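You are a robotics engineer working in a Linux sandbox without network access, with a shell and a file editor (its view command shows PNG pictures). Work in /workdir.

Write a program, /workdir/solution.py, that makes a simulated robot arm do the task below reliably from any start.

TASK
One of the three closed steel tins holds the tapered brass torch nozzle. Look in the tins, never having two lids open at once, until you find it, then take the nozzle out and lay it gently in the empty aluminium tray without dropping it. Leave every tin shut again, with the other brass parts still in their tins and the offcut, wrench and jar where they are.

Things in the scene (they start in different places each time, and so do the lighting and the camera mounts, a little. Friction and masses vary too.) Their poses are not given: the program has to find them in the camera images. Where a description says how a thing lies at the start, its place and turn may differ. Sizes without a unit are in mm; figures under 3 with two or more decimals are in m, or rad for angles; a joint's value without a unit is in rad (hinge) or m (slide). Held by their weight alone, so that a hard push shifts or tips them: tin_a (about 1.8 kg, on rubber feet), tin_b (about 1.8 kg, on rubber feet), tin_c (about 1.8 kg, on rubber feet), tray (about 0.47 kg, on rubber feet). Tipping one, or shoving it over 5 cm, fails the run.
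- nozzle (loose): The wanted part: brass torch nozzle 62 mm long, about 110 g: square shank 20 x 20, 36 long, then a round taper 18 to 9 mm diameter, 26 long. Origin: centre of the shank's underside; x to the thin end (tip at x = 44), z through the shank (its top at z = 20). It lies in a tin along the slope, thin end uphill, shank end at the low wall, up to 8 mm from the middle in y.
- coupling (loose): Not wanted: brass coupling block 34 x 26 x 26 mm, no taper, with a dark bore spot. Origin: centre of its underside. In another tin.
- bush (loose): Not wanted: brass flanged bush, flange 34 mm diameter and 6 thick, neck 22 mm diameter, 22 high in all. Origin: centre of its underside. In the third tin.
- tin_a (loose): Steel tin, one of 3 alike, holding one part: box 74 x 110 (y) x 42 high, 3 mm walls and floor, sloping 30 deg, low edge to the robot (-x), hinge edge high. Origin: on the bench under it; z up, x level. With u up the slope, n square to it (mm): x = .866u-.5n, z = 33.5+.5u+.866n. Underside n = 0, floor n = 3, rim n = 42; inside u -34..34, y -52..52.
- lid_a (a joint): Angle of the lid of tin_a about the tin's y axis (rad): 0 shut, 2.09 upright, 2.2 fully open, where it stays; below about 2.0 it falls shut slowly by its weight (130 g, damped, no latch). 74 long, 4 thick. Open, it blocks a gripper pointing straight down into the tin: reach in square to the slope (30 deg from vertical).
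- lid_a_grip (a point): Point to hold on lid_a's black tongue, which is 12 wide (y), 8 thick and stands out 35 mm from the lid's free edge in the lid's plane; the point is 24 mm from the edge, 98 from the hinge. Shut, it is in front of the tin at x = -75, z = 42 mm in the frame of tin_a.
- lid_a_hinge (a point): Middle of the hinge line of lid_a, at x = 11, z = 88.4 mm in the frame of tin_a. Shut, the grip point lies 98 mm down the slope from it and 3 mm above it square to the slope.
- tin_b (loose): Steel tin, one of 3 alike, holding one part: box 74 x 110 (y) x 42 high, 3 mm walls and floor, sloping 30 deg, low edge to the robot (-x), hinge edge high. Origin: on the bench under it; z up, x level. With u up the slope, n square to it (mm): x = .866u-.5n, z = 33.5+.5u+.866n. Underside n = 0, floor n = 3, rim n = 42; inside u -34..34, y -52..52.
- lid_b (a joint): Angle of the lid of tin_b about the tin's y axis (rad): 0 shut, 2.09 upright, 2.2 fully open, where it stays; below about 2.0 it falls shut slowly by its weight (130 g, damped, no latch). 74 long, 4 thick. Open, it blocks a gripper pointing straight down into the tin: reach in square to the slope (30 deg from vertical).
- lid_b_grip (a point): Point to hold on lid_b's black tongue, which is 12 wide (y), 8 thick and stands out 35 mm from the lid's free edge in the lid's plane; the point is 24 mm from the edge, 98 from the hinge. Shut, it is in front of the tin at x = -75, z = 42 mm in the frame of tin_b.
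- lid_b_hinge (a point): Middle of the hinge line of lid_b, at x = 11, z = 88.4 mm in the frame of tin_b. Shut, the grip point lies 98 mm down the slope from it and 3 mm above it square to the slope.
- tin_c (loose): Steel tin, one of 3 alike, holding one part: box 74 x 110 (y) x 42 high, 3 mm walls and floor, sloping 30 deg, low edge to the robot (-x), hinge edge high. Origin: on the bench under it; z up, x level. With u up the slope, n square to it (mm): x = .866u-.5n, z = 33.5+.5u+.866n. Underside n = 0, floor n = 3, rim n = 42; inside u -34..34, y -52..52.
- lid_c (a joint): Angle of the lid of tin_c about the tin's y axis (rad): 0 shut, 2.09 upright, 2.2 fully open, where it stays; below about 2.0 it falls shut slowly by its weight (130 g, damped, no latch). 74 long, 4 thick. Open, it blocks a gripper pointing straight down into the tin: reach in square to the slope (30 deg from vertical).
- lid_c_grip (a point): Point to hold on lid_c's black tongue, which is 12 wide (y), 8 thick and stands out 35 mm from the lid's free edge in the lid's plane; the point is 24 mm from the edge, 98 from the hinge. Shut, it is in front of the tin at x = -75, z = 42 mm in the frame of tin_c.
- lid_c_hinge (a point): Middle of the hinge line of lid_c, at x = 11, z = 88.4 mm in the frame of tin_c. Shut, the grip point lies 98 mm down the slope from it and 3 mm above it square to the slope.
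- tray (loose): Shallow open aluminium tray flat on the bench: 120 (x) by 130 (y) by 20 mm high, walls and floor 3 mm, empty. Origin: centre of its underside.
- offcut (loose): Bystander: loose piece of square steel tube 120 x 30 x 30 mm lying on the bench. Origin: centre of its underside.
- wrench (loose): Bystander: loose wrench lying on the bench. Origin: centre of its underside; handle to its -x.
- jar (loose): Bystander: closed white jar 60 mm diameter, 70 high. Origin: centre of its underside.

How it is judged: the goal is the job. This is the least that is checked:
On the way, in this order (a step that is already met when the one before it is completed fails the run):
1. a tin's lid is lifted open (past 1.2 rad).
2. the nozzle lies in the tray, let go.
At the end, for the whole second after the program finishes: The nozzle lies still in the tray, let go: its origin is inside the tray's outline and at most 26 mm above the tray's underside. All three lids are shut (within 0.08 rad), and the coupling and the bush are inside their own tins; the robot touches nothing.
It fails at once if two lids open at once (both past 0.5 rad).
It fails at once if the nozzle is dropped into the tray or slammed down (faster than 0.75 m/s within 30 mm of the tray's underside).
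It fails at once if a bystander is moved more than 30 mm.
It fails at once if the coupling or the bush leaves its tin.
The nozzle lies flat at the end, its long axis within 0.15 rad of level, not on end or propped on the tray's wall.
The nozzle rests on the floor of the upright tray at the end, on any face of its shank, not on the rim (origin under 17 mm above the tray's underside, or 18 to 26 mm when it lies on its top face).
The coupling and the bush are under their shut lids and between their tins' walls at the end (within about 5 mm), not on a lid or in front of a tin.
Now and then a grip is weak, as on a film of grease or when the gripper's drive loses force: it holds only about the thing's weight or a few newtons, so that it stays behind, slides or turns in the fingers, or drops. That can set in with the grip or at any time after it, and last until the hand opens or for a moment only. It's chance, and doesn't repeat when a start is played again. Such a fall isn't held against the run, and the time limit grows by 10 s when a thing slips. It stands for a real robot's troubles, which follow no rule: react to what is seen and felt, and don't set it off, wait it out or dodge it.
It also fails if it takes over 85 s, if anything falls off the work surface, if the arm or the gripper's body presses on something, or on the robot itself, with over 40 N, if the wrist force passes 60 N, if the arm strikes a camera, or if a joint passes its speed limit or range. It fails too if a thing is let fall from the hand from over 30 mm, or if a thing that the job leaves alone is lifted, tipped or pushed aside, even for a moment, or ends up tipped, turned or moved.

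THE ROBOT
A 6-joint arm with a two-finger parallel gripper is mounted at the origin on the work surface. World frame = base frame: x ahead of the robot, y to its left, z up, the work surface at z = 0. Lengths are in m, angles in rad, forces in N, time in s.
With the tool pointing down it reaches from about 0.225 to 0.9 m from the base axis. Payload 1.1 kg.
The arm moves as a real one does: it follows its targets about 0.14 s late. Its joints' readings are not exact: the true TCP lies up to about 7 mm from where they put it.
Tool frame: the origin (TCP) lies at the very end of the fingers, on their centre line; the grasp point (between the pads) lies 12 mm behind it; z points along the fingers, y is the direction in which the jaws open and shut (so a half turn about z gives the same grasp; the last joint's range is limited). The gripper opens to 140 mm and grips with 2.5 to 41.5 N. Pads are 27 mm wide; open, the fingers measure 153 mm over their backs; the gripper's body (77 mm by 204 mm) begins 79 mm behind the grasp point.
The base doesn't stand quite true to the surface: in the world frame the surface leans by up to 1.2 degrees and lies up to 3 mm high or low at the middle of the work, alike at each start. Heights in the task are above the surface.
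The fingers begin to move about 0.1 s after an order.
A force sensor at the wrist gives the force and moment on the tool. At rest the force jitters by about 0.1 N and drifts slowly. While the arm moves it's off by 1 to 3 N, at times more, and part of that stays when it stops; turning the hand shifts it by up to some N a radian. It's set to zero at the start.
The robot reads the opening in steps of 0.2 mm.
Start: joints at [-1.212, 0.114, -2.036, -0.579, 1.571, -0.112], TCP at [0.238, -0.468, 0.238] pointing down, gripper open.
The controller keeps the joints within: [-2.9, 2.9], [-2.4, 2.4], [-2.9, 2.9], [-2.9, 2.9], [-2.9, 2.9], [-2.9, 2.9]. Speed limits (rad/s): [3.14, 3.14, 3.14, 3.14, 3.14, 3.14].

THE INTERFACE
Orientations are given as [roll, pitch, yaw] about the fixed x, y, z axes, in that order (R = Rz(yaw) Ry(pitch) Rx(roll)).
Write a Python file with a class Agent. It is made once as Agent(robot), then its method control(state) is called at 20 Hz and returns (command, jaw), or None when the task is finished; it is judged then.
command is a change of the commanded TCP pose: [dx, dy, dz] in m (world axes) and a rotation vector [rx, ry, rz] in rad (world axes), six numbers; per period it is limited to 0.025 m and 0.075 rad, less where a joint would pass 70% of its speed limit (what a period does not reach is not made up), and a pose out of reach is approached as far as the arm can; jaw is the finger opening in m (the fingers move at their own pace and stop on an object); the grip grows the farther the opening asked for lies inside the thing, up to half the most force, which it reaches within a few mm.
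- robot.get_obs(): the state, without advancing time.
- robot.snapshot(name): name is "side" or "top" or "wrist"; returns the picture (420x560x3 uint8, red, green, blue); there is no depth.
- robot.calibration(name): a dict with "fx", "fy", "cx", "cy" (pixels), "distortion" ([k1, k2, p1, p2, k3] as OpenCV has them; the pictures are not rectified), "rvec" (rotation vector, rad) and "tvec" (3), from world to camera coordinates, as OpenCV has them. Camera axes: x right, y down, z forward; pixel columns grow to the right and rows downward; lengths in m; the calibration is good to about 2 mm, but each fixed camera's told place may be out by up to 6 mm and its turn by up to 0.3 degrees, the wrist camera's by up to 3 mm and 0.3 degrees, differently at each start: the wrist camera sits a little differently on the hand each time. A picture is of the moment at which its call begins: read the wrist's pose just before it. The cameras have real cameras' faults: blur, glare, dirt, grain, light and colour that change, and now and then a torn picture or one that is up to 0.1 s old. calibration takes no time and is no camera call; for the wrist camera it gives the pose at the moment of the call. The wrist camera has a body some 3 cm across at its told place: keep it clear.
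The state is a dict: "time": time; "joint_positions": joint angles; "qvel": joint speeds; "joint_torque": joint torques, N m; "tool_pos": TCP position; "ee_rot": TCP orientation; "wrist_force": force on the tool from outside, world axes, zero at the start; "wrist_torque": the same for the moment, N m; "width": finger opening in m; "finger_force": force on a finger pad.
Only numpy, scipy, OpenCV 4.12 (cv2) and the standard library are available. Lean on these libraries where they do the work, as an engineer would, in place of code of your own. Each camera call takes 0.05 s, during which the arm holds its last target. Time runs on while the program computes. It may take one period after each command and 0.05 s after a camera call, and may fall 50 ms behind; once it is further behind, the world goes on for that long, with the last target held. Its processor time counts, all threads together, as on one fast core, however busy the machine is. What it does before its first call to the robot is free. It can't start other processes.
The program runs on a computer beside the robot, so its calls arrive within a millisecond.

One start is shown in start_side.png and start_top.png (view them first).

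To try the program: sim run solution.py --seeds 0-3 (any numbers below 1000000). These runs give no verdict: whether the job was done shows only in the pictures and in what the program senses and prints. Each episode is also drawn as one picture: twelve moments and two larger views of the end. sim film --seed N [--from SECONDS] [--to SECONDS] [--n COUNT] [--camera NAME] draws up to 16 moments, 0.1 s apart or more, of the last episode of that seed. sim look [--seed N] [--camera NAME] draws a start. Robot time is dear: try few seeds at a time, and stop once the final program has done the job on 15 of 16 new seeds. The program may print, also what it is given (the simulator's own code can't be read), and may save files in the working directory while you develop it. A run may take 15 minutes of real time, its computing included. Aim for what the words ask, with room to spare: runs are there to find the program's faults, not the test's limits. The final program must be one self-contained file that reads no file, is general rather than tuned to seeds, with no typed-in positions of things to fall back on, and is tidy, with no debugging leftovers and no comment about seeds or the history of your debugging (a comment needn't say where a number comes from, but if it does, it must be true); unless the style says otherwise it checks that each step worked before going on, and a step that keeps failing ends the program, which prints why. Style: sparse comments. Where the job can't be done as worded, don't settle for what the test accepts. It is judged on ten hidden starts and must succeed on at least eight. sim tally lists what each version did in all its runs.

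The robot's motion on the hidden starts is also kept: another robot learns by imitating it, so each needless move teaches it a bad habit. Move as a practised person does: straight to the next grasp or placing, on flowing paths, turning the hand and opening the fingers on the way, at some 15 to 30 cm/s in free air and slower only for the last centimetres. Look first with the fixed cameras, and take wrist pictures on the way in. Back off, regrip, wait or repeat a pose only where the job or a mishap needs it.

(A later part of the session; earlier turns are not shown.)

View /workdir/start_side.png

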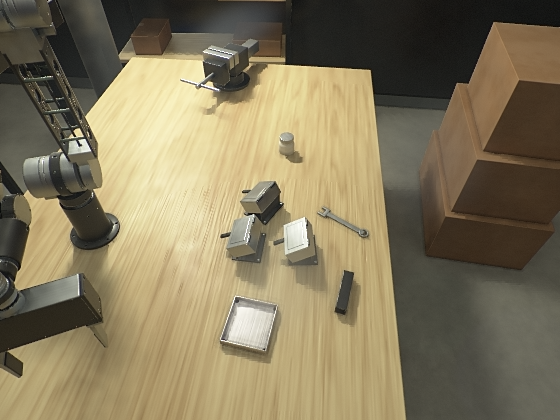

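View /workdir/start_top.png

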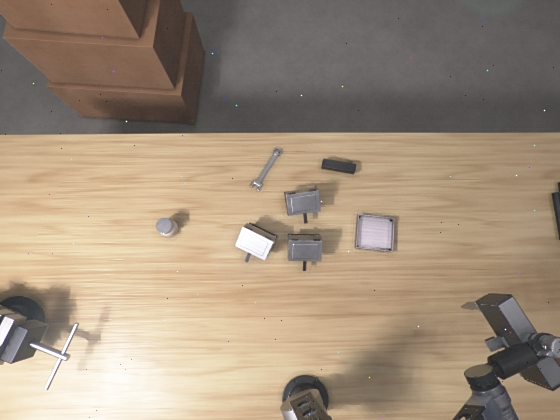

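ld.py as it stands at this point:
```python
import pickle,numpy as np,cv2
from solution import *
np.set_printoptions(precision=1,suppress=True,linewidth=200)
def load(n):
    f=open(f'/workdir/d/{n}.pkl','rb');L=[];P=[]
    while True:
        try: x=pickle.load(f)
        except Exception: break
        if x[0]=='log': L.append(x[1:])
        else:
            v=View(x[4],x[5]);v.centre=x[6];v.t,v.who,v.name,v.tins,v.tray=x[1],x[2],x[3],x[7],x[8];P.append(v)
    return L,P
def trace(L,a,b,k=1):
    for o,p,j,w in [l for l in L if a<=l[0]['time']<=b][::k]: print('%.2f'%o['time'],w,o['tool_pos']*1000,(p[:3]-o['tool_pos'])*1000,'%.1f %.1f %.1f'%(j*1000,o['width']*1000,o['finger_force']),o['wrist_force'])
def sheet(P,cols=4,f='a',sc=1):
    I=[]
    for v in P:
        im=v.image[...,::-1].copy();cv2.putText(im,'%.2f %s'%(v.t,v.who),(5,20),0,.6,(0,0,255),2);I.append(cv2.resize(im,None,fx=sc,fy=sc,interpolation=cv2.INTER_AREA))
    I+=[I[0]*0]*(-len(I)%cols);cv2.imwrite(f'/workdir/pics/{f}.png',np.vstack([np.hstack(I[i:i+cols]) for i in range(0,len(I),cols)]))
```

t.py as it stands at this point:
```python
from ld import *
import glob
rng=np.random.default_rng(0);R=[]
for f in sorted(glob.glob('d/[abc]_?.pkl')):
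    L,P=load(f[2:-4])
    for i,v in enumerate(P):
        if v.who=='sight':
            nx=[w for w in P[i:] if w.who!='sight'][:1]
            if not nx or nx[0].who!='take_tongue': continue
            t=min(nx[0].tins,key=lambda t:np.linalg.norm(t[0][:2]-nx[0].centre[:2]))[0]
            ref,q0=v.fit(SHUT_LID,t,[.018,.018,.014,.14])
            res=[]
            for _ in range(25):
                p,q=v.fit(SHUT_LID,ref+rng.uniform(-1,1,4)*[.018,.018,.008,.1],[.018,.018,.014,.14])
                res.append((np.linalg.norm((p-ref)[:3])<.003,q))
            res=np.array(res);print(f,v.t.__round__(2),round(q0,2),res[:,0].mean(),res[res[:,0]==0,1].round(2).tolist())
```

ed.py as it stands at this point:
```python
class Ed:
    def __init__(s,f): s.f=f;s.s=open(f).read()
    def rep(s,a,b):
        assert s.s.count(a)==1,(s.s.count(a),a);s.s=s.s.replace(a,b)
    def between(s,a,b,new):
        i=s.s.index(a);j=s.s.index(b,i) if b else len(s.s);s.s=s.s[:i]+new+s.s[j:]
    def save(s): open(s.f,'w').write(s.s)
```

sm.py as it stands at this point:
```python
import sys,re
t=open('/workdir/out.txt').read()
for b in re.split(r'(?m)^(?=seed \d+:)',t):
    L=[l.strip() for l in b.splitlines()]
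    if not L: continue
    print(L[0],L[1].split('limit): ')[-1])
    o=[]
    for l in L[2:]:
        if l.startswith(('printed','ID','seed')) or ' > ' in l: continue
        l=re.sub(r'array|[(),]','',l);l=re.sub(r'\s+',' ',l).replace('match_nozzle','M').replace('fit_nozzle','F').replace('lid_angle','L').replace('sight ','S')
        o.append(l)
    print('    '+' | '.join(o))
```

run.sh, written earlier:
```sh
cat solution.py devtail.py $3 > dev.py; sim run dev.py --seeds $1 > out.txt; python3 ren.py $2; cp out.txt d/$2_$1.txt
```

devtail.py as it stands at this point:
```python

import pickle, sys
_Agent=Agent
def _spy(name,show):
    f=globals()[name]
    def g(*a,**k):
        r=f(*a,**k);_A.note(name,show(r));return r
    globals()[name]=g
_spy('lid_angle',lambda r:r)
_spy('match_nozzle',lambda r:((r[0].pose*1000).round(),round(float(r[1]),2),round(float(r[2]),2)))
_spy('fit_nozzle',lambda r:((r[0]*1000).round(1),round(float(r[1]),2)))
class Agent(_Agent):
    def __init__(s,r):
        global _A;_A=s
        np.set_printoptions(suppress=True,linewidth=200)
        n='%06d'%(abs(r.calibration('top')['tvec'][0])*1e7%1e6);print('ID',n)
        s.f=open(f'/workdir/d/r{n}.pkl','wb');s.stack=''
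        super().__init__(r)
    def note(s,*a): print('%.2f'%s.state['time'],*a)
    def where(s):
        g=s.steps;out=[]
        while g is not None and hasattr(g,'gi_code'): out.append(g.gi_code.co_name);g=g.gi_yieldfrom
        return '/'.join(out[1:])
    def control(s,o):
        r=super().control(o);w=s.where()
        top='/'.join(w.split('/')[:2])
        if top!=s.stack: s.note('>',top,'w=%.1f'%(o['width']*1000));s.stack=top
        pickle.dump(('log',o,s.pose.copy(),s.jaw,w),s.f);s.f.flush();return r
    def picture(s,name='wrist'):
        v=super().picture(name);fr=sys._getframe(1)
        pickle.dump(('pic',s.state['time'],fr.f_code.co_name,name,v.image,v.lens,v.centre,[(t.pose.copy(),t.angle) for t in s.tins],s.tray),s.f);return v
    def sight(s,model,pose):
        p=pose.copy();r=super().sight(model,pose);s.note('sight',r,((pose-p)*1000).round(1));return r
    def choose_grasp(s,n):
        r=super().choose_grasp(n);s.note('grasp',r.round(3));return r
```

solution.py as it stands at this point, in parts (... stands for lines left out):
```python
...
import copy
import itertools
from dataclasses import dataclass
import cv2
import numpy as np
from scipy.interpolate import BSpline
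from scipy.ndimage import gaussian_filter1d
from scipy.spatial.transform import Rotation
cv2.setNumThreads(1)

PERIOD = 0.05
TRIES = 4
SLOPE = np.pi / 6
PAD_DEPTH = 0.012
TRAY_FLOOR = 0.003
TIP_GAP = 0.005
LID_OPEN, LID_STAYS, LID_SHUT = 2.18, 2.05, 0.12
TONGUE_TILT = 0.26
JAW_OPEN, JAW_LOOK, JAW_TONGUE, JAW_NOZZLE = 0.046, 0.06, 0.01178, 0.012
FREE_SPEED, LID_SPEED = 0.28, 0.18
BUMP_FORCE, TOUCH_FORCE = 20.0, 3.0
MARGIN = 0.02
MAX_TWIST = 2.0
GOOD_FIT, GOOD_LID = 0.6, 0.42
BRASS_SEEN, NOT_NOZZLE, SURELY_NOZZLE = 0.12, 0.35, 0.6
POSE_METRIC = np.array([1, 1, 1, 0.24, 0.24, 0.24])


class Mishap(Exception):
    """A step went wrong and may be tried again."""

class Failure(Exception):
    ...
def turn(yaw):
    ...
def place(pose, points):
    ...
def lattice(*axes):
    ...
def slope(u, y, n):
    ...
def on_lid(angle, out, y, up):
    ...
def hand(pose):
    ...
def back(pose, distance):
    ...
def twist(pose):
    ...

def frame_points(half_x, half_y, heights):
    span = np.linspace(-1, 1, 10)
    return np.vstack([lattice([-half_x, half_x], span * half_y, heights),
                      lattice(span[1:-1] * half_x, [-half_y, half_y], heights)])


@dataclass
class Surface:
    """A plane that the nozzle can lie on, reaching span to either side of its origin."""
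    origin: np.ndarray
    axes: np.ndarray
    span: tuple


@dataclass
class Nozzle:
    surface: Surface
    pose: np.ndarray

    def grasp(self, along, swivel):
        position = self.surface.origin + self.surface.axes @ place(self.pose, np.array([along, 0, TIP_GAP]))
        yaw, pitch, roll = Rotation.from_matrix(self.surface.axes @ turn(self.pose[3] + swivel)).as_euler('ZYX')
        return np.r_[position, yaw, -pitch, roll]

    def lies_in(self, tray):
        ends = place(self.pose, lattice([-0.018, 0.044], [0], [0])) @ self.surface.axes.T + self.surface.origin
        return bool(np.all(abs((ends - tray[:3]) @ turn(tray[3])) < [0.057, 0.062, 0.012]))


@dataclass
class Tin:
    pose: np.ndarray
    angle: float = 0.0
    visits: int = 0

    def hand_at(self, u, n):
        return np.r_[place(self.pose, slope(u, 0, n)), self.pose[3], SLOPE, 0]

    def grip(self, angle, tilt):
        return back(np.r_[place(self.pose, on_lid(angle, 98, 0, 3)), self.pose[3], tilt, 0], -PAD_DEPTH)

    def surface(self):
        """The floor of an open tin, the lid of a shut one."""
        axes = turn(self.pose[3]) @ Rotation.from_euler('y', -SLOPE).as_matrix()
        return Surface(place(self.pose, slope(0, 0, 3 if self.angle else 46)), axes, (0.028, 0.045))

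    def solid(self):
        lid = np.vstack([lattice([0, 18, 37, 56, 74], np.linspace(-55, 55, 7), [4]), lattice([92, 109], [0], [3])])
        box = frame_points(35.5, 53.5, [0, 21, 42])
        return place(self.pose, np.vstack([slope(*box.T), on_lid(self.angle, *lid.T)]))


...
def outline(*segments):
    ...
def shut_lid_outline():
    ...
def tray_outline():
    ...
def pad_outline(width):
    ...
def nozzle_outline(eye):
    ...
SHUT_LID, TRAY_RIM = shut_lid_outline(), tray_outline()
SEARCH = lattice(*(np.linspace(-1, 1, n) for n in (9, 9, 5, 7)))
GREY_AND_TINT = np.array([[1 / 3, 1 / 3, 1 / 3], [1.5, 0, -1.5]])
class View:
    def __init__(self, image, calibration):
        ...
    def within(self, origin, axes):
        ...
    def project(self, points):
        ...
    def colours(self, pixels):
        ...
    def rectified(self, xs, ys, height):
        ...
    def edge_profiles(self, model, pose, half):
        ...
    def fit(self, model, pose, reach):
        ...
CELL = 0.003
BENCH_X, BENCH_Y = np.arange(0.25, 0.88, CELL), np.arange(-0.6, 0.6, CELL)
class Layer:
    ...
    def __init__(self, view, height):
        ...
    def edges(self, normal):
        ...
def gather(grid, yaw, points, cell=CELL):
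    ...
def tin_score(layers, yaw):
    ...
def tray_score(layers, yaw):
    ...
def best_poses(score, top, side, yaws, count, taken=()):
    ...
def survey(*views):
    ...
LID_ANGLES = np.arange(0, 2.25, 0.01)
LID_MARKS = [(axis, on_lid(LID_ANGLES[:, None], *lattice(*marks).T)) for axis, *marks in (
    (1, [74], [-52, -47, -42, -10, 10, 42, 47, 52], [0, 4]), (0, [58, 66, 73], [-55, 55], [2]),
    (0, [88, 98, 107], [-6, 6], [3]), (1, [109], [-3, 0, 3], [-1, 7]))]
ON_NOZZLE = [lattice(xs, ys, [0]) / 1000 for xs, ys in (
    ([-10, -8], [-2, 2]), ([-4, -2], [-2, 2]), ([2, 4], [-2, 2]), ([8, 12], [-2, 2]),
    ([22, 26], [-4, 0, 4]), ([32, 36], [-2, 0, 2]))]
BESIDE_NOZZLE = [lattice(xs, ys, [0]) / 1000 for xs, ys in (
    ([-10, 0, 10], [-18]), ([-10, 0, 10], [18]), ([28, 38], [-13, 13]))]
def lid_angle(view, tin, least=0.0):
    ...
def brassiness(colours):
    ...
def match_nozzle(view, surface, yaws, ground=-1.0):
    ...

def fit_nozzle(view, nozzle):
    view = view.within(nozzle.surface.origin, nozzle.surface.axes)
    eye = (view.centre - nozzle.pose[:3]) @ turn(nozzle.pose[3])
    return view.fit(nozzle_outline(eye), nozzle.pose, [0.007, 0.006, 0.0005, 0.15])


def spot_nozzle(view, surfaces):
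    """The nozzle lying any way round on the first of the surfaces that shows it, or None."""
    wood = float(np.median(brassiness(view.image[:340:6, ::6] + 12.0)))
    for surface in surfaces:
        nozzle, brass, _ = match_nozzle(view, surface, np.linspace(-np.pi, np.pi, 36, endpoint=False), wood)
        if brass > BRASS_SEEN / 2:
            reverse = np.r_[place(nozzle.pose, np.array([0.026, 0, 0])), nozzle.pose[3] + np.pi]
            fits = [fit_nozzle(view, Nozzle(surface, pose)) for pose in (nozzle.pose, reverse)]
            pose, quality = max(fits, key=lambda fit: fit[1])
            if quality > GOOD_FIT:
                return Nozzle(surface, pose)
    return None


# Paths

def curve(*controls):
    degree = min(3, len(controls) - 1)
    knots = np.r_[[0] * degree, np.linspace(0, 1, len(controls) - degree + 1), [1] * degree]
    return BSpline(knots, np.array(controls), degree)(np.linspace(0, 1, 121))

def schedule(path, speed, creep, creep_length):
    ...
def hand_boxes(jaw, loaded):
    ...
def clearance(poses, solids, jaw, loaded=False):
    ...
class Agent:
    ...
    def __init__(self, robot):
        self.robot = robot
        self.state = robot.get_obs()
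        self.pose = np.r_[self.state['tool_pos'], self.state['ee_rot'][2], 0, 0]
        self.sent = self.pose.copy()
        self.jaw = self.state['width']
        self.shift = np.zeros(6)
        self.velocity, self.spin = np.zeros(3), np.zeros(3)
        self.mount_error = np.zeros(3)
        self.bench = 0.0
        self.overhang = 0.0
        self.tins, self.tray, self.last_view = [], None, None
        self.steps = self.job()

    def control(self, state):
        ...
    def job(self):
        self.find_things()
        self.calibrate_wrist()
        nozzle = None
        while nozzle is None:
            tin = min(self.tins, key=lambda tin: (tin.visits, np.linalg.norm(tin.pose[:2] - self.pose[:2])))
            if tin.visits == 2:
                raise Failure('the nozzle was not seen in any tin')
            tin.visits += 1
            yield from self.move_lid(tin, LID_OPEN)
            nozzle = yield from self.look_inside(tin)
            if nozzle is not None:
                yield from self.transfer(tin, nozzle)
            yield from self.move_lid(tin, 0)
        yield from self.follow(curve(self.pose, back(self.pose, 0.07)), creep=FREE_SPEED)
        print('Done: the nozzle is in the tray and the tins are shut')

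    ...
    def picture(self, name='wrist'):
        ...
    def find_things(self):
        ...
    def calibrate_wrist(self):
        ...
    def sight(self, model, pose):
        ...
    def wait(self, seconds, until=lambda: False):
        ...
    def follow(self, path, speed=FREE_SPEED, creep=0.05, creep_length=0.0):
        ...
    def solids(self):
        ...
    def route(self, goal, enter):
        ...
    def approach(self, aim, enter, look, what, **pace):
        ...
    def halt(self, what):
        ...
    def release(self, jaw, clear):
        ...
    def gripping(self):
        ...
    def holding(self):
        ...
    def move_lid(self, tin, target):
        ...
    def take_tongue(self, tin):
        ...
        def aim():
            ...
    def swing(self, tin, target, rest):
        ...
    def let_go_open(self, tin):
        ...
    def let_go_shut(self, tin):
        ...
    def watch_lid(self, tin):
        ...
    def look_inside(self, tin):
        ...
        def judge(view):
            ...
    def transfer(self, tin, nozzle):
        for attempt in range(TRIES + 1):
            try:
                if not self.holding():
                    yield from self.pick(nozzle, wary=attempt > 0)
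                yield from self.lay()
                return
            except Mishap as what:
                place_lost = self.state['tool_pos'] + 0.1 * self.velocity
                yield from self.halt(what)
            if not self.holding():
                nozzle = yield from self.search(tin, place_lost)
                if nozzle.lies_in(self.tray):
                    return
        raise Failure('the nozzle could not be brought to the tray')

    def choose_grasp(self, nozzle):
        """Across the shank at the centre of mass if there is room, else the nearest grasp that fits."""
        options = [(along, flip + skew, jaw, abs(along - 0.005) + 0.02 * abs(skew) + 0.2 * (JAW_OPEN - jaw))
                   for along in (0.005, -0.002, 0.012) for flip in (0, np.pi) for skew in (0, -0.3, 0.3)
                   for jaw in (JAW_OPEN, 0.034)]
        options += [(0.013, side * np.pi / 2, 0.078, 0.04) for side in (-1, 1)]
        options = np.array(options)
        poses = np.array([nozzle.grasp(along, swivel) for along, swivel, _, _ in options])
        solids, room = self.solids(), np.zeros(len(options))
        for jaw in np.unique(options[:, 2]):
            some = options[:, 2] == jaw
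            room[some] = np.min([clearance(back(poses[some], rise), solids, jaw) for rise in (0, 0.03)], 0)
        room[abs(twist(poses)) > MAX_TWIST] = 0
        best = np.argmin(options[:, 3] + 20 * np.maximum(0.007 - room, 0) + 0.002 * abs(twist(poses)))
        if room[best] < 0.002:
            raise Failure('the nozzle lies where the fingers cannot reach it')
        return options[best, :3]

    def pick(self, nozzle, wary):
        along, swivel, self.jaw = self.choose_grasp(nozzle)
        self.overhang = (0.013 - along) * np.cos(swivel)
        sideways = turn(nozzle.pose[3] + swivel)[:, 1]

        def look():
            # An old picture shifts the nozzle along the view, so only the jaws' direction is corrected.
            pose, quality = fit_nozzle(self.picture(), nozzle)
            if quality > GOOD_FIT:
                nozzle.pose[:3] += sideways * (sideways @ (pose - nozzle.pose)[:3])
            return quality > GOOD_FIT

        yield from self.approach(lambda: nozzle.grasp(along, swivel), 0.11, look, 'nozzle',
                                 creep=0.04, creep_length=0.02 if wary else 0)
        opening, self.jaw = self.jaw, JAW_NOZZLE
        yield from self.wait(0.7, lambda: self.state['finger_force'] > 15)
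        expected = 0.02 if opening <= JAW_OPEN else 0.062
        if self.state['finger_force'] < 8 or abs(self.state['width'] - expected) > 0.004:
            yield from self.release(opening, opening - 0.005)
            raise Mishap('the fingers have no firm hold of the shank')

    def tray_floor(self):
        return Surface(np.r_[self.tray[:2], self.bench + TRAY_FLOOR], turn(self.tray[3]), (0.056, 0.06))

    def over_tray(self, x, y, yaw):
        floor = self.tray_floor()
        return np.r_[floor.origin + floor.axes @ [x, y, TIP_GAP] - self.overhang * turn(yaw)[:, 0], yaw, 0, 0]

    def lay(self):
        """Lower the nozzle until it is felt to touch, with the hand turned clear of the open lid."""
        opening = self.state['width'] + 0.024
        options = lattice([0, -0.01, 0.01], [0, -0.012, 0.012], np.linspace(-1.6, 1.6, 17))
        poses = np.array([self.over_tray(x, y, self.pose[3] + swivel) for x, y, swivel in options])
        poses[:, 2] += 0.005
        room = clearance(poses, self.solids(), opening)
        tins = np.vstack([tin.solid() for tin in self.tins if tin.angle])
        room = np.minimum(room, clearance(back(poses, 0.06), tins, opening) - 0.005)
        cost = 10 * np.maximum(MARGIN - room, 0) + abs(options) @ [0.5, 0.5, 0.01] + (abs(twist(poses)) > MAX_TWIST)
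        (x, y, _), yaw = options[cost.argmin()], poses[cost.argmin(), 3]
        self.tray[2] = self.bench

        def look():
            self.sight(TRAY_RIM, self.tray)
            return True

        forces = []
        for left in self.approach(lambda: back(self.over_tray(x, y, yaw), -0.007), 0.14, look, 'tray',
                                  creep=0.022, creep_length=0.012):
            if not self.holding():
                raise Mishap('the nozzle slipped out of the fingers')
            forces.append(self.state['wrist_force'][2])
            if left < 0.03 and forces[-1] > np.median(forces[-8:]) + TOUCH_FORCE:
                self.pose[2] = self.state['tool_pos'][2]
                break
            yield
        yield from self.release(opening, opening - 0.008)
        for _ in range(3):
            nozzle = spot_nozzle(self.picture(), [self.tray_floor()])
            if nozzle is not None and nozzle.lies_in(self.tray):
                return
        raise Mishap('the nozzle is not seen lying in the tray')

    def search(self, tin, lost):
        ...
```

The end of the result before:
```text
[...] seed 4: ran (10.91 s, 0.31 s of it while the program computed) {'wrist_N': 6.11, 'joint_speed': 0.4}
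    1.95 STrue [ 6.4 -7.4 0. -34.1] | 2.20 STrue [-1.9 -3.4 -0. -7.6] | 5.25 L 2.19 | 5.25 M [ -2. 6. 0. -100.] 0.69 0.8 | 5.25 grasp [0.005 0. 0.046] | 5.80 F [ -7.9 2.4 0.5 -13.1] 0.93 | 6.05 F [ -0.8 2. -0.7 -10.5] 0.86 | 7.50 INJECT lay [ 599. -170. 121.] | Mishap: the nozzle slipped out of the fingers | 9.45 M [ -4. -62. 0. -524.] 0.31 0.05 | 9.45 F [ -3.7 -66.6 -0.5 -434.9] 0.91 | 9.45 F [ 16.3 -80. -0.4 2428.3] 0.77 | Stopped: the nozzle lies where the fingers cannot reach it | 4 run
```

```bash
cd /workdir; cat > t.py <<'E'
from ld import *
Q=[]
L,P=load('d_4');Q+=[v for v in P if v.t>9];print(P[-1].tins,P[-1].tray)
L,P=load('d_3');Q+=[v for v in P if v.who in('search','lay')]
sheet(Q,3,sc=1.1)
E
python3 t.py; tail -5 out.txt
```

View /workdir/pics/a.png

```text
[(array([ 0.6, -0.2,  0. , -0.2]), np.float64(2.19)), (array([ 0.6,  0.1,  0. , -0.1]), 0.0), (array([0.5, 0.3, 0. , 0. ]), 0.0)] [ 0.7 -0.   0.   0. ]
seed 1 drawn, picture: /workdir/pics/film_58_1.png
seed 2 drawn, picture: /workdir/pics/film_58_2.png
seed 3 drawn, picture: /workdir/pics/film_58_3.png
seed 4 drawn, picture: /workdir/pics/film_58_4.png
4 run
```

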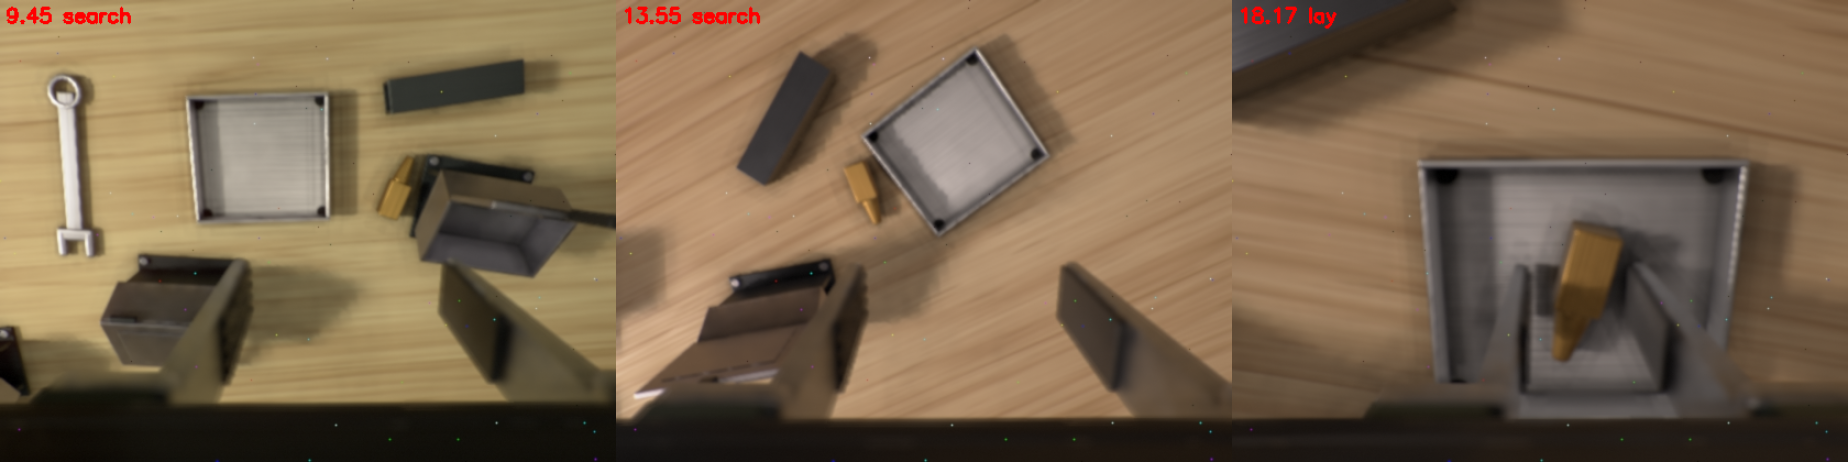

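```bash
cd /workdir; python3 - <<'E'
from ed import Ed
e=Ed('solution.py')
e.between("@dataclass\nclass Nozzle","    def lies_in",'''@dataclass
class Grasp:
    """Place along the nozzle, turn about its upright, lean, fingertip height and jaw opening."""
    along: float = 0.005
    swivel: float = 0.0
    lean: float = 0.0
    height: float = 0.005
    jaw: float = JAW_OPEN

    def awkwardness(self):
        return (abs(self.along - Grasp.along) + 0.03 * abs(np.sin(self.swivel)) + 0.02 * abs(self.lean)
                + self.height - Grasp.height + 0.2 * abs(self.jaw - JAW_OPEN))


POSTURES = ((0, 0.005), (0, 0.009), (-0.35, 0.009), (0.35, 0.009))
GRASPS = [Grasp(along, flip + skew, *posture, jaw) for along, flip, skew, posture, jaw in itertools.product(
    (0.005, -0.002, 0.012), (0, np.pi), (0, -0.3, 0.3), POSTURES, (JAW_OPEN, 0.034))]
GRASPS += [Grasp(NOZZLE_MIDDLE, side * np.pi / 2, *posture, 0.078) for side in (-1, 1) for posture in POSTURES]
GRASPS.sort(key=Grasp.awkwardness)


@dataclass
class Nozzle:
    surface: Surface
    pose: np.ndarray

    def hand_for(self, grasp):
        origin, axes = self.surface.origin, self.surface.axes
        position = origin + axes @ place(self.pose, np.array([grasp.along, 0, grasp.height]))
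        rotation = Rotation.from_matrix(axes) * Rotation.from_euler('ZY', [self.pose[3] + grasp.swivel, -grasp.lean])
        return np.r_[position, rotation.as_euler('ZYX') * [1, -1, 1]]

''')
e.rep("TIP_GAP = 0.005\n","NOZZLE_MIDDLE = 0.013\n")
e.rep("np.array([0.026, 0, 0])","np.array([2 * NOZZLE_MIDDLE, 0, 0])")
e.rep("        self.overhang = 0.0\n","        self.grasp = Grasp()\n")
e.rep("""        return place(self.pose, np.vstack([slope(*box.T), on_lid(self.angle, *lid.T)]))""",
"""        plate = frame_points(0.043, 0.055, [0.002]) + [0.005, 0, 0]
        return place(self.pose, np.vstack([slope(*box.T), on_lid(self.angle, *lid.T), plate]))""")
e.rep("""            yield from self.move_lid(tin, 0)
        yield from self.follow""","""            if tin.angle:
                yield from self.move_lid(tin, 0)
        yield from self.follow""")
e.rep("""                if not self.holding():
                    yield from self.pick""","""                if not self.holding():
                    if attempt and tin.angle and not nozzle.surface.axes[2, 0] and self.choose_grasp(nozzle) is None:
                        yield from self.move_lid(tin, 0)
                    yield from self.pick""")
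e.between("    def choose_grasp","    def tray_floor",'''    def choose_grasp(self, nozzle):
        """The plainest grasp with room for the hand, else the roomiest; None if none fits."""
        solids, best, most = self.solids(), None, 0.0025
        for grasp in GRASPS:
            pose = nozzle.hand_for(grasp)
            if abs(twist(pose)) < MAX_TWIST:
                room = clearance(np.array([pose, back(pose, 0.03)]), solids, grasp.jaw).min()
                if room > 0.007:
                    return grasp
                if room > most + 0.0005:
                    best, most = grasp, room
        return best

    def pick(self, nozzle, wary):
        self.grasp = grasp = self.choose_grasp(nozzle)
        if grasp is None:
            raise Failure('the nozzle lies where the fingers cannot reach it')
        sideways = turn(nozzle.pose[3] + grasp.swivel)[:, 1]

        def look():
            # An old picture shifts the nozzle along the view, so only the jaws' direction is corrected.
            pose, quality = fit_nozzle(self.picture(), nozzle)
            if quality > GOOD_FIT:
                nozzle.pose[:3] += sideways * (sideways @ (pose - nozzle.pose)[:3])
            return quality > GOOD_FIT

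        self.jaw = grasp.jaw
        yield from self.approach(lambda: nozzle.hand_for(grasp), 0.11, look, 'nozzle',
                                 creep=0.04, creep_length=0.02 if wary else 0)
        self.jaw = JAW_NOZZLE
        yield from self.wait(0.7, lambda: self.state['finger_force'] > 15)
        expected = 0.02 if grasp.jaw <= JAW_OPEN else 0.062
        if self.state['finger_force'] < 8 or abs(self.state['width'] - expected) > 0.004:
            yield from self.release(grasp.jaw, grasp.jaw - 0.005)
            raise Mishap('the fingers have no firm hold of the nozzle')

''')
e.between("    def over_tray","    def lay",'''    def over_tray(self, x, y, yaw):
        """The hand's pose that puts the held nozzle flat, its middle at x, y on the tray's floor."""
        floor, grasp = self.tray_floor(), self.grasp
        overhang = (NOZZLE_MIDDLE - grasp.along) * np.cos(grasp.swivel) * turn(yaw)[:, 0]
        return np.r_[floor.origin + floor.axes @ [x, y, grasp.height] - overhang, yaw, grasp.lean, 0]

''')
e.rep("""        room = clearance(poses, self.solids(), opening)
        tins = np.vstack([tin.solid() for tin in self.tins if tin.angle])
        room = np.minimum(room, clearance(back(poses, 0.06), tins, opening) - 0.005)
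""","""        solids = self.solids()
        solids = solids[np.linalg.norm(solids[:, :2] - self.tray[:2], axis=1) < 0.17]
        room = np.minimum(clearance(poses, solids, opening), clearance(back(poses, 0.06), solids, opening) - 0.005)
""")
e.rep("back(self.over_tray(x, y, yaw), -0.007), 0.14","self.over_tray(x, y, yaw) - [0, 0, 0.007, 0, 0, 0], 0.14")
e.save()
e=Ed('devtail.py');e.rep("s.note('grasp',r.round(3))","s.note('grasp',r and np.round(list(vars(r).values()),3))");e.save()
E
cat > t.py <<'E'
from ld import *
L,P=load('d_4');v=[v for v in P if v.t>9][0]
b=cv2.resize(v.image[...,::-1],None,fx=3,fy=3,interpolation=cv2.INTER_CUBIC)
for t in v.tins[:1]:
  for x in v.project(Tin(*t).solid()[-36:]): cv2.circle(b,tuple(np.rint(x*3+1).astype(int).tolist()),2,(0,255,0),-1)
cv2.imwrite('pics/a.png',b[300:900,900:])
E
python3 t.py
sed -i "s/^PLAN=.*/PLAN={367554:[('lay',.6)],176161:[('lay',.8)],621451:[('lay',.55)],853814:[('lay',.7)]}/" inj.py; bash run.sh 1-4 e inj.py; python3 sm.py | sed -E 's/[0-9.]+ M \[[^]]*\] -?0\.0[0-5]? [0-9.]+ \| //g'
```

View /workdir/pics/a.png

```text
seed 1: ran (22.48 s, 0.33 s of it while the program computed) {'wrist_N': 8.1, 'joint_speed': 0.51}
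    2.02 STrue [ 1.8 -12.6 -1.2 -52.9] | 2.27 STrue [1. 0.2 1.3 4.5] | 5.17 L 2.18 | 5.17 M [ -2. 2. 0. -100.] 0.55 0.66 | 5.17 grasp [0.005 0. 0. 0.005 0.046] | 5.72 F [-6.3 -3.3 0.4 9.2] 0.86 | 5.97 F [-0.1 -3.6 -0.8 10.4] 1.0 | 7.33 INJECT lay [ 603. -195. 107.] | Mishap: the nozzle slipped out of the fingers | 9.32 M [ -48. -16. 0. 1745.] 0.25 0.05 | 9.32 F [ -51.2 -16.2 0.1 1743.2] 0.88 | 9.32 F [ -62.4 4.5 0.2 4928.1] 0.53 | 9.32 grasp [0.005 0. 0. 0.005 0.046] | 9.32 grasp [0.005 0. 0. 0.005 0.046] | 11.08 F [ -50.6 -17.1 -0.7 1724.6] 0.84 | 11.43 F [ -50.2 -17.3 -0.8 1731.3] 0.77 | 14.03 STrue [ 6.8 14.2 2.8 -31.6] | 14.28 STrue [ 0.8 -8.5 -3. -0.7] | 15.38 M [ -2. 10. 0. -1222.] 0.3 0.17 | 15.38 F [ -1. 4.8 -0.7 -1152.8] 0.51 | 15.38 F [ 4.5 -12.9 0.1 1770.9] 0.77 | Done: the nozzle is in the tray and the tins are shut
seed 2: ran (13.95 s, 0.35 s of it while the program computed) {'wrist_N': 8.34, 'joint_speed': 0.45}
    1.77 STrue [ -2. -0.7 -0.1 -27.3] | 2.02 STrue [-2.1 -3.2 0.1 -4.8] | 4.97 L 2.17 | 4.97 M [-2. -2. 0. 0.] 0.46 0.58 | 4.97 grasp [0.005 0. 0. 0.005 0.046] | 5.52 F [ -8.4 -4.2 0.7 -35.2] 0.81 | 5.77 F [ -1.3 -4. -0.8 -10.1] 0.84 | 7.32 INJECT lay [ 472. -190. 130.] | Mishap: the nozzle slipped out of the fingers | 9.32 M [ 68. 48. 0. -2618.] 0.22 0.05 | 9.32 F [ 61.1 47.5 0.3 -2464.5] 0.98 | 9.32 F [ 40.3 35.2 -0.6 447.9] 0.63 | 9.32 grasp None | 12.60 grasp None | Stopped: the nozzle lies where the fingers cannot reach it
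seed 3: ran (21.1 s, 0.3 s of it while the program computed) {'wrist_N': 6.24, 'joint_speed': 0.49}
    1.97 STrue [ 0.5 5.6 0.8 30.8] | 2.22 STrue [-0.9 -2.7 -0.8 -5. ] | 5.17 L 2.19 | 5.17 M [ -2. 2. 0. -100.] 0.61 0.68 | 5.17 grasp [0.005 0. 0. 0.005 0.046] | 5.72 F [ -7.3 -2. 0.5 -28.7] 0.88 | 5.97 F [ -0.6 -2.6 -0.8 -14.5] 0.91 | 7.27 INJECT lay [ 512. -104. 99.] | Mishap: the nozzle slipped out of the fingers | 9.22 M [-124. 110. 0. 2269.] 0.33 0.04 | 9.22 F [-133.6 116. 0.3 2119. ] 0.67 | 9.22 F [-141.9 129.7 0.4 5289.3] 0.49 | 9.22 grasp [0.005 3.142 0. 0.005 0.046] | 9.22 grasp [0.005 3.142 0. 0.005 0.046] | 10.30 F [-136.1 119. 0.1 2110.6] 0.67 | 10.60 F [-136.7 119.1 -0.3 2090.3] 0.67 | 13.55 STrue [ 9.4 -7.4 2.6 -10.1] | 13.85 STrue [-5.4 6.7 -2.7 5.1] | 14.85 M [ 6. -12. 0. 1920.] 0.32 0.06 | 14.85 F [ 3.1 -9.4 -0.9 1914.1] 0.67 | 14.85 F [ 6.7 15.8 -0.4 5186.9] 0.44 | Done: the nozzle is in the tray and the tins are shut
seed 4: ran (20.02 s, 0.33 s of it while the program computed) {'wrist_N': 8.07, 'joint_speed': 0.49}
    1.92 STrue [ 7.2 -6.2 0.2 -26.6] | 2.12 STrue [ -1.5 -3.7 -0.2 -12.3] | 5.17 L 2.19 | 5.17 M [ -2. 6. 0. -100.] 0.66 0.78 | 5.17 grasp [0.005 0. 0. 0.005 0.046] | 5.72 F [ -8.3 2.5 0.5 -17.4] 0.91 | 5.97 F [ -1. 2.2 0.3 -19.7] 0.79 | 7.47 INJECT lay [ 602. -160. 125.] | Mishap: the nozzle slipped out of the fingers | 9.47 M [ 4. -62. 0. -175.] 0.31 0.05 | 9.47 F [ -1.6 -64.4 0. -159.7] 0.88 | 9.47 F [ 21.7 -72.8 0.4 2753.1] 0.63 | 9.47 grasp [0.005 0. 0.35 0.009 0.034] | 9.47 grasp [0.005 0. 0.35 0.009 0.034] | 10.22 F [ -1.8 -65.2 -0.5 -159.9] 0.93 | 10.57 F [ -1.8 -65.8 -0.5 -159.6] 0.86 | 12.72 SFalse [0. 0. 0. 0.] | 13.03 STrue [-1.3 -0.2 -0. 2. ] | 14.12 M [ -14. 8. 0. -175.] 0.35 0.07 | 14.12 F [-13.1 3.8 -1. -96.4] 0.77 | 14.12 F [ 10.3 -1.6 -0.6 2861.3] 0.63 | Done: the nozzle is in the tray and the tins are shut | 4 run
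```

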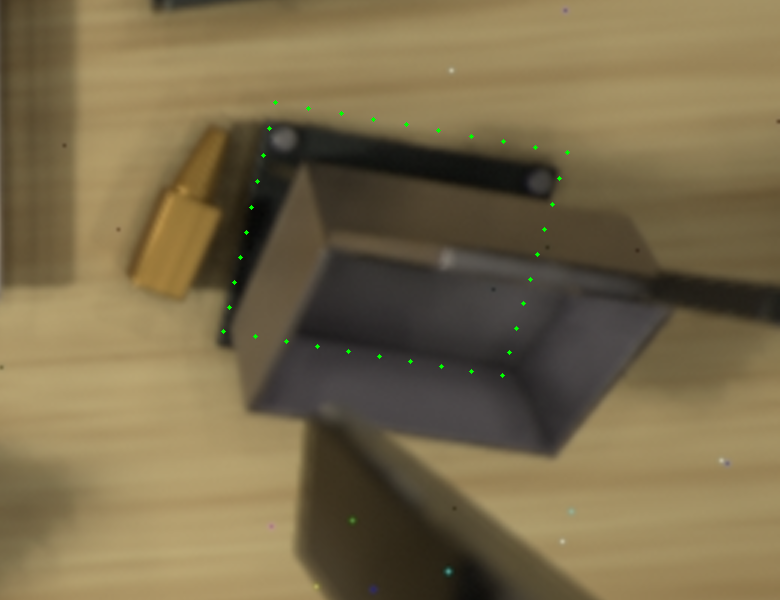

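```bash
cd /workdir; sed -i 's/plate = frame_points(0.043, 0.055, \[0.002\]) + \[0.005, 0, 0\]/plate = frame_points(0.041, 0.055, [0.002])/' solution.py; cat > t.py <<'E'
from ld import *
Q=[]
L,P=load('e_2');Q+=[v for v in P if v.who=='search']
L,P=load('e_3');Q+=[v for v in P if v.who in('search','lay') or 10<v.t<11]
L,P=load('e_1');Q+=[v for v in P if v.who in('lay',)]
sheet(Q,3,sc=1.1)
E
python3 t.py
```

View /workdir/pics/a.png

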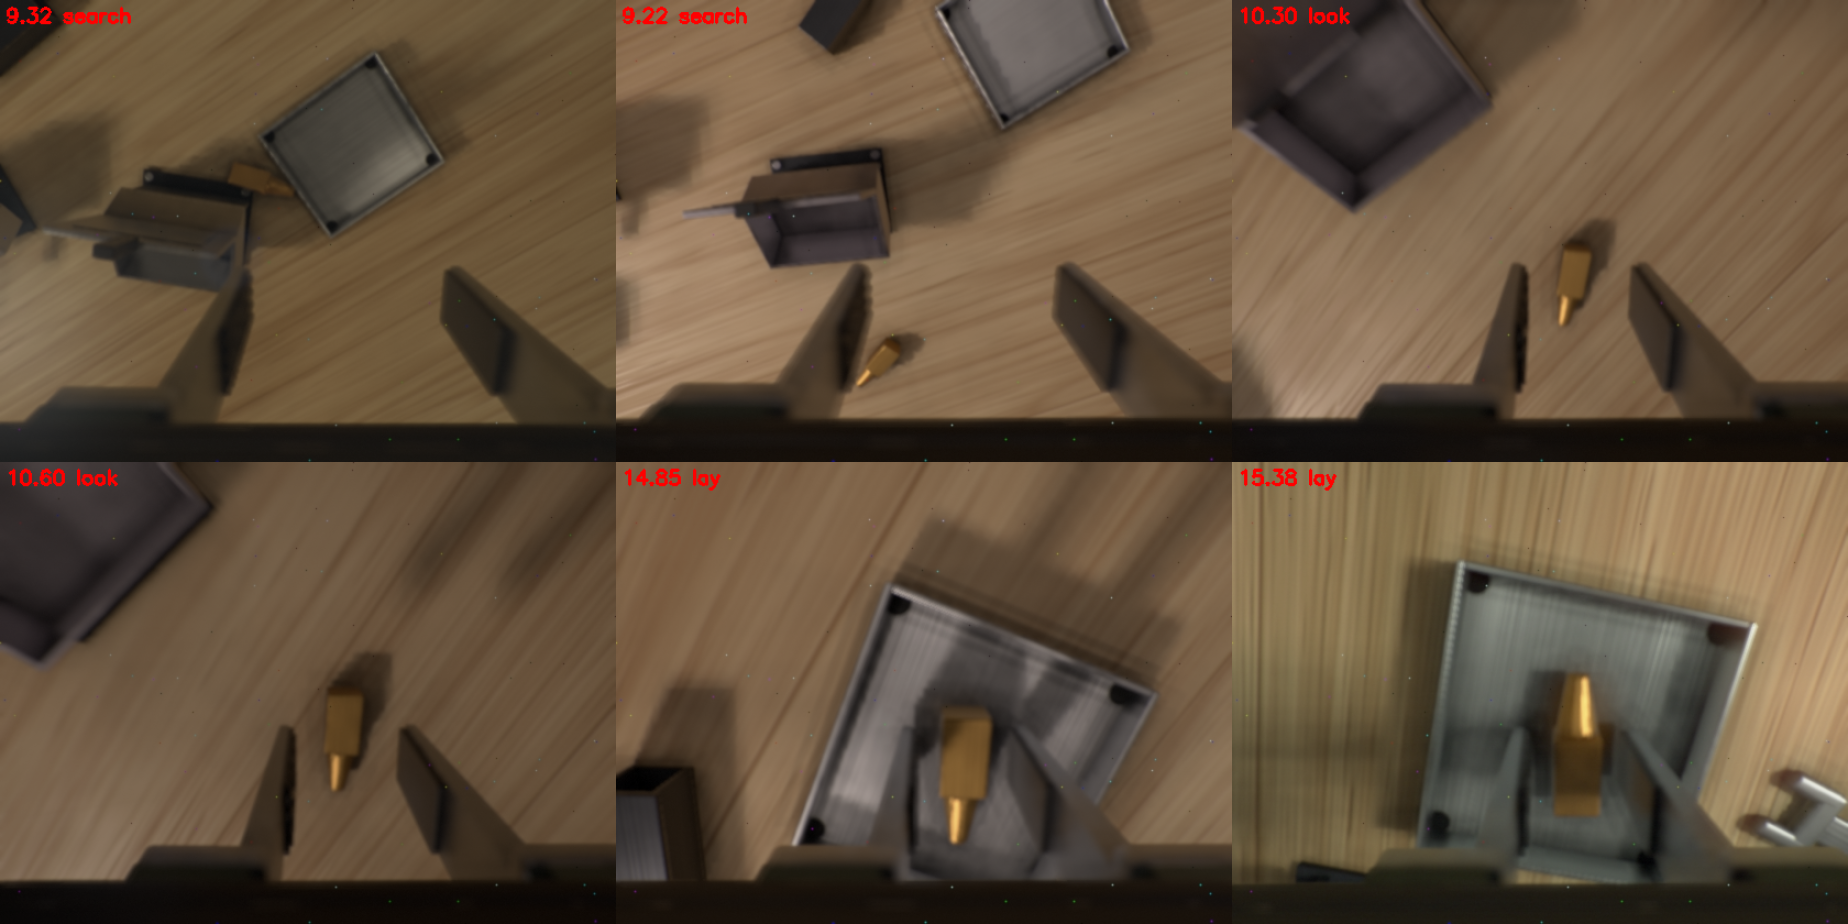

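```bash
cd /workdir; python3 - <<'E'
from ed import Ed
e=Ed('solution.py')
e.rep("GOOD_FIT, GOOD_LID = 0.6, 0.42","GOOD_FIT, GOOD_NOZZLE_FIT, GOOD_LID = 0.6, 0.5, 0.42")
e.between("def spot_nozzle","# Paths",'''def spot_nozzle(view, surfaces):
    """The nozzle lying any way round on one of the surfaces, or None."""
    wood = float(np.median(brassiness(view.image[:340:6, ::6] + 12.0)))
    found = []
    for surface in surfaces:
        nozzle, brass, _ = match_nozzle(view, surface, np.linspace(-np.pi, np.pi, 36, endpoint=False), wood)
        if brass > BRASS_OVER_WOOD:
            reverse = np.r_[place(nozzle.pose, np.array([2 * NOZZLE_MIDDLE, 0, 0])), nozzle.pose[3] + np.pi]
            for guess in (nozzle.pose, reverse):
                pose, quality = fit_nozzle(view, Nozzle(surface, guess))
                if quality > GOOD_NOZZLE_FIT:
                    found.append((quality + brass, Nozzle(surface, pose)))
    return max(found, key=lambda item: item[0])[1] if found else None


''')
e.rep("BRASS_SEEN, NOT_NOZZLE, SURELY_NOZZLE = 0.12, 0.35, 0.6","BRASS_OVER_STEEL, BRASS_OVER_WOOD = 0.12, 0.07\nNOT_NOZZLE, SURELY_NOZZLE = 0.35, 0.6")
e.s=e.s.replace("BRASS_SEEN","BRASS_OVER_STEEL")
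e.rep("""            if quality > GOOD_FIT:
                nozzle.pose[:3] += sideways * (sideways @ (pose - nozzle.pose)[:3])
            return quality > GOOD_FIT""","""            if quality > GOOD_NOZZLE_FIT:
                nozzle.pose[:3] += sideways * (sideways @ (pose - nozzle.pose)[:3])
            return quality > GOOD_NOZZLE_FIT""")
e.save()
E
bash run.sh 100-107 f; python3 sm.py
```

```text
seed 100: ran (30.19 s, 0.24 s of it while the program computed) {'wrist_N': 13.26, 'joint_speed': 0.33}
    1.69 STrue [1.4 4.4 0.6 9.6] | 1.89 STrue [-0.1 -1.7 -0.5 -1.8] | 4.84 L 2.19 | 4.84 M [-2. 4. 0. 0.] 0.09 0.53 | 8.39 STrue [ 5.3 -0.1 -0.4 -44.4] | 8.64 STrue [-2.1 -3.1 0.4 -6.2] | 11.89 L 2.14 | 11.89 M [ -2. 12. 0. -100.] 0.05 0.43 | 16.34 SFalse [0. 0. 0. 0.] | 16.44 STrue [ 0.9 8. 0.5 -25.5] | 19.44 L 2.14 | 19.44 M [ -2. 6. 0. -100.] 0.49 0.58 | 19.44 grasp [0.005 0. 0. 0.005 0.046] | 19.99 F [ -7.8 0.7 0.4 -14.3] 0.84 | 20.24 F [ -2. 0.3 0.3 -16.9] 0.77 | 22.69 SFalse [0. 0. 0. 0.] | 22.94 STrue [ 6. 1.2 0. -4.4] | 24.04 M [-22. -6. 0. 349.] 0.12 0.03 | 24.04 F [-28.5 -2.8 0.5 144.8] 0.56 | 24.04 F [ -2.9 -0.5 0.4 3278.4] 0.44 | Done: the nozzle is in the tray and the tins are shut
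seed 101: ran (22.54 s, 0.24 s of it while the program computed) {'wrist_N': 10.58, 'joint_speed': 0.39}
    1.49 STrue [ 0.2 0.4 0.5 59.7] | 1.74 STrue [-2.6 -2.9 -0.5 -9.2] | 4.64 L 2.19 | 4.64 M [ -2. 12. 0. -100.] 0.03 0.7 | 9.14 STrue [ 5. 1.3 0. -52.7] | 9.34 STrue [-0.7 -2.7 -0.2 2.8] | 12.44 L 2.13 | 12.44 M [ -2. -2. 0. -100.] 0.63 0.73 | 12.44 grasp [0.005 0. 0. 0.005 0.046] | 12.99 F [-7.4 -6.6 0.6 -3.8] 0.84 | 13.24 F [-2.4 -6.8 -0.7 8.1] 0.84 | 15.39 SFalse [0. 0. 0. 0.] | 15.69 SFalse [0. 0. 0. 0.] | 16.69 M [ 8. 0. 0. -3142.] 0.38 0.12 | 16.69 F [ 7.1 0.9 0.1 -2971.7] 0.56 | 16.69 F [-12.6 -0. -1. -54.3] 0.81 | Done: the nozzle is in the tray and the tins are shut
seed 102: ran (22.74 s, 0.24 s of it while the program computed) {'wrist_N': 6.82, 'joint_speed': 0.36}
    2.19 STrue [-4.8 -0.1 -0.1 21.5] | 2.44 STrue [ -3.7 -4.4 -0. -15.9] | 5.44 L 2.2 | 5.44 M [ -2. 4. 0. 100.] 0.0 0.52 | 9.04 STrue [ 3.1 1.1 0.2 -34.9] | 9.24 STrue [ 0.2 -0.9 -0.2 0.4] | 12.49 L 2.13 | 12.49 M [ -2. 0. 0. -100.] 0.46 0.53 | 12.49 grasp [0.005 0. 0. 0.005 0.046] | 13.04 F [ -7.2 -4.5 0.4 -19.1] 0.91 | 13.29 F [-5.9 -3.6 -0.7 2.2] 0.6 | 15.54 SFalse [0. 0. 0. 0.] | 15.84 STrue [ 3. -0.4 -0. 43. ] | 16.84 M [-18. 0. 0. 0.] 0.18 0.08 | 16.84 F [ -12.2 1. -0.9 -188.1] 1.0 | 16.84 F [ 8.1 -0.7 -0.3 3175.6] 0.56 | Done: the nozzle is in the tray and the tins are shut
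seed 103: ran (18.77 s, 0.23 s of it while the program computed) {'wrist_N': 8.4, 'joint_speed': 0.36}
    1.57 STrue [ 0.7 -13.8 -0.6 -28.3] | 1.82 STrue [ -1.9 -3.3 0.6 -18.3] | 4.88 L 2.2 | 4.88 M [ -2. 8. 0. -100.] 0.53 0.63 | 4.88 grasp [0.005 0. 0. 0.005 0.046] | 5.42 F [-3.8 2.7 0.3 8.3] 0.86 | 5.67 F [-0.1 2.4 -0.8 2.7] 0.91 | 9.68 SFalse [0. 0. 0. 0.] | 9.97 SFalse [0. 0. 0. 0.] | 11.07 M [ 12. 4. 0. -2793.] 0.31 0.1 | 11.07 F [ 11. 0. -0.1 -2966.9] 0.63 | 11.07 F [-11.7 -4.1 -0. 329.5] 0.91 | Done: the nozzle is in the tray and the tins are shut
seed 104: ran (15.31 s, 0.16 s of it while the program computed) {'wrist_N': 7.11, 'joint_speed': 0.44}
    1.86 STrue [ 8.7 -5.7 0.3 -2.6] | 2.11 STrue [ -2.2 -4.5 -0.4 -10.4] | 5.11 L 2.19 | 5.11 M [ -2. 6. 0. -100.] 0.63 0.73 | 5.11 grasp [0.005 0. 0. 0.005 0.046] | 5.66 F [ -4.8 1.5 0.7 -18.4] 0.77 | 5.91 F [ -8.8 1.2 -0.4 -16.8] 0.84 | 8.11 STrue [ -1.4 -1.7 0.4 -20. ] | 8.41 STrue [ 0. 1.9 -0.4 2.7] | 9.41 M [ -16. 10. 0. -524.] 0.37 0.09 | 9.41 F [ -9.3 7.1 0.4 -706.4] 1.0 | 9.41 F [ 5.7 -4. -0.6 2640.1] 0.56 | Done: the nozzle is in the tray and the tins are shut
seed 105: ran (29.78 s, 0.18 s of it while the program computed) {'wrist_N': 12.35, 'joint_speed': 0.32}
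    1.48 STrue [-3.1 -7.8 -0.3 29.7] | 1.68 STrue [ -1.4 -3.9 0.4 -12.3] | 4.63 L 2.21 | 4.63 M [ -2. 12. 0. -100.] 0.02 0.67 | 8.68 STrue [ -1.2 1.6 -0.1 -20. ] | 8.93 STrue [1.2 2.4 0.1 6.1] | 11.83 L 2.11 | 11.83 M [0. 0. 0. 0.] 0.06 0.83 | 15.83 STrue [ 2.3 0.8 0.2 -75.2] | 16.08 STrue [ 0.4 -1.8 -0.1 -2.7] | 19.03 L 2.17 | 19.03 M [ -2. 8. 0. -100.] 0.61 0.66 | 19.03 grasp [0.005 0. 0. 0.005 0.046] | 19.58 F [ -8.1 4.9 0.6 -20.9] 0.88 | 19.83 F [ -5.5 7.3 -0.7 -20.2] 0.67 | 22.23 SFalse [0. 0. 0. 0.] | 22.53 STrue [ 4. 1.1 -0.1 -1.3] | 23.53 M [-18. 0. 0. 0.] 0.38 0.17 | 23.53 F [-12.4 -1.1 -0.8 13.1] 0.93 | 23.53 F [ 8.2 -3.7 0.7 2991.2] 0.58 | Done: the nozzle is in the tray and the tins are shut
seed 106: ran (15.76 s, 0.21 s of it while the program computed) {'wrist_N': 6.09, 'joint_speed': 0.52}
    1.86 STrue [ 1.8 4. 0.6 -28.7] | 2.06 STrue [ -1.1 -6. -0.7 -13.8] | 5.11 L 2.18 | 5.11 M [ -2. 8. 0. -100.] 0.67 0.77 | 5.11 grasp [0.005 0. 0. 0.005 0.046] | 5.66 F [ -8.1 4.6 0.2 -11.6] 0.74 | 5.91 F [ -4.8 4.8 -0.8 -16. ] 0.7 | 8.41 STrue [ 4.2 2.9 -0. 9.3] | 8.71 STrue [-0.1 -0.9 0. 0.3] | 9.81 M [-16. 0. 0. 0.] 0.38 0.09 | 9.81 F [-11.6 -1.8 -0.7 23.7] 0.65 | 9.81 F [ 11.3 -4.5 0.1 2998.1] 0.49 | Done: the nozzle is in the tray and the tins are shut
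seed 107: ran (29.92 s, 0.32 s of it while the program computed) {'wrist_N': 7.56, 'joint_speed': 0.34}
    1.77 STrue [4. 7.4 1.1 6.4] | 1.97 STrue [-0.5 -2.8 -1. -8.9] | 4.97 L 2.19 | 4.97 M [ 2. -2. 0. 100.] -0.0 0.52 | 8.72 STrue [ 2.8 2.4 0.2 -22.3] | 8.92 STrue [-0.5 -2.7 -0.3 5.5] | 12.37 L 2.13 | 12.37 M [-2. -4. 0. 0.] 0.07 0.59 | 16.47 STrue [ 2. 4.3 0.6 -43. ] | 16.72 STrue [-0.3 -2.7 -0.6 3.6] | 19.82 L 2.12 | 19.82 M [ 0. 6. 0. 100.] 0.43 0.52 | 19.82 grasp [0.005 0. 0. 0.005 0.046] | 20.37 F [ -12. 8.2 0.4 -138.4] 0.74 | 20.62 F [-1.4 6.9 -0.6 -7. ] 0.98 | 22.77 SFalse [0. 0. 0. 0.] | 23.02 STrue [ 2.3 1.8 -0.1 -21.8] | 24.07 M [ -16. 2. 0. -175.] 0.31 0.08 | 24.07 F [ -11.4 3.4 0.3 -323.1] 0.93 | 24.07 F [ 8.1 -0.9 0.6 3039.6] 0.49 | Done: the nozzle is in the tray and the tins are shut | 8 run
```

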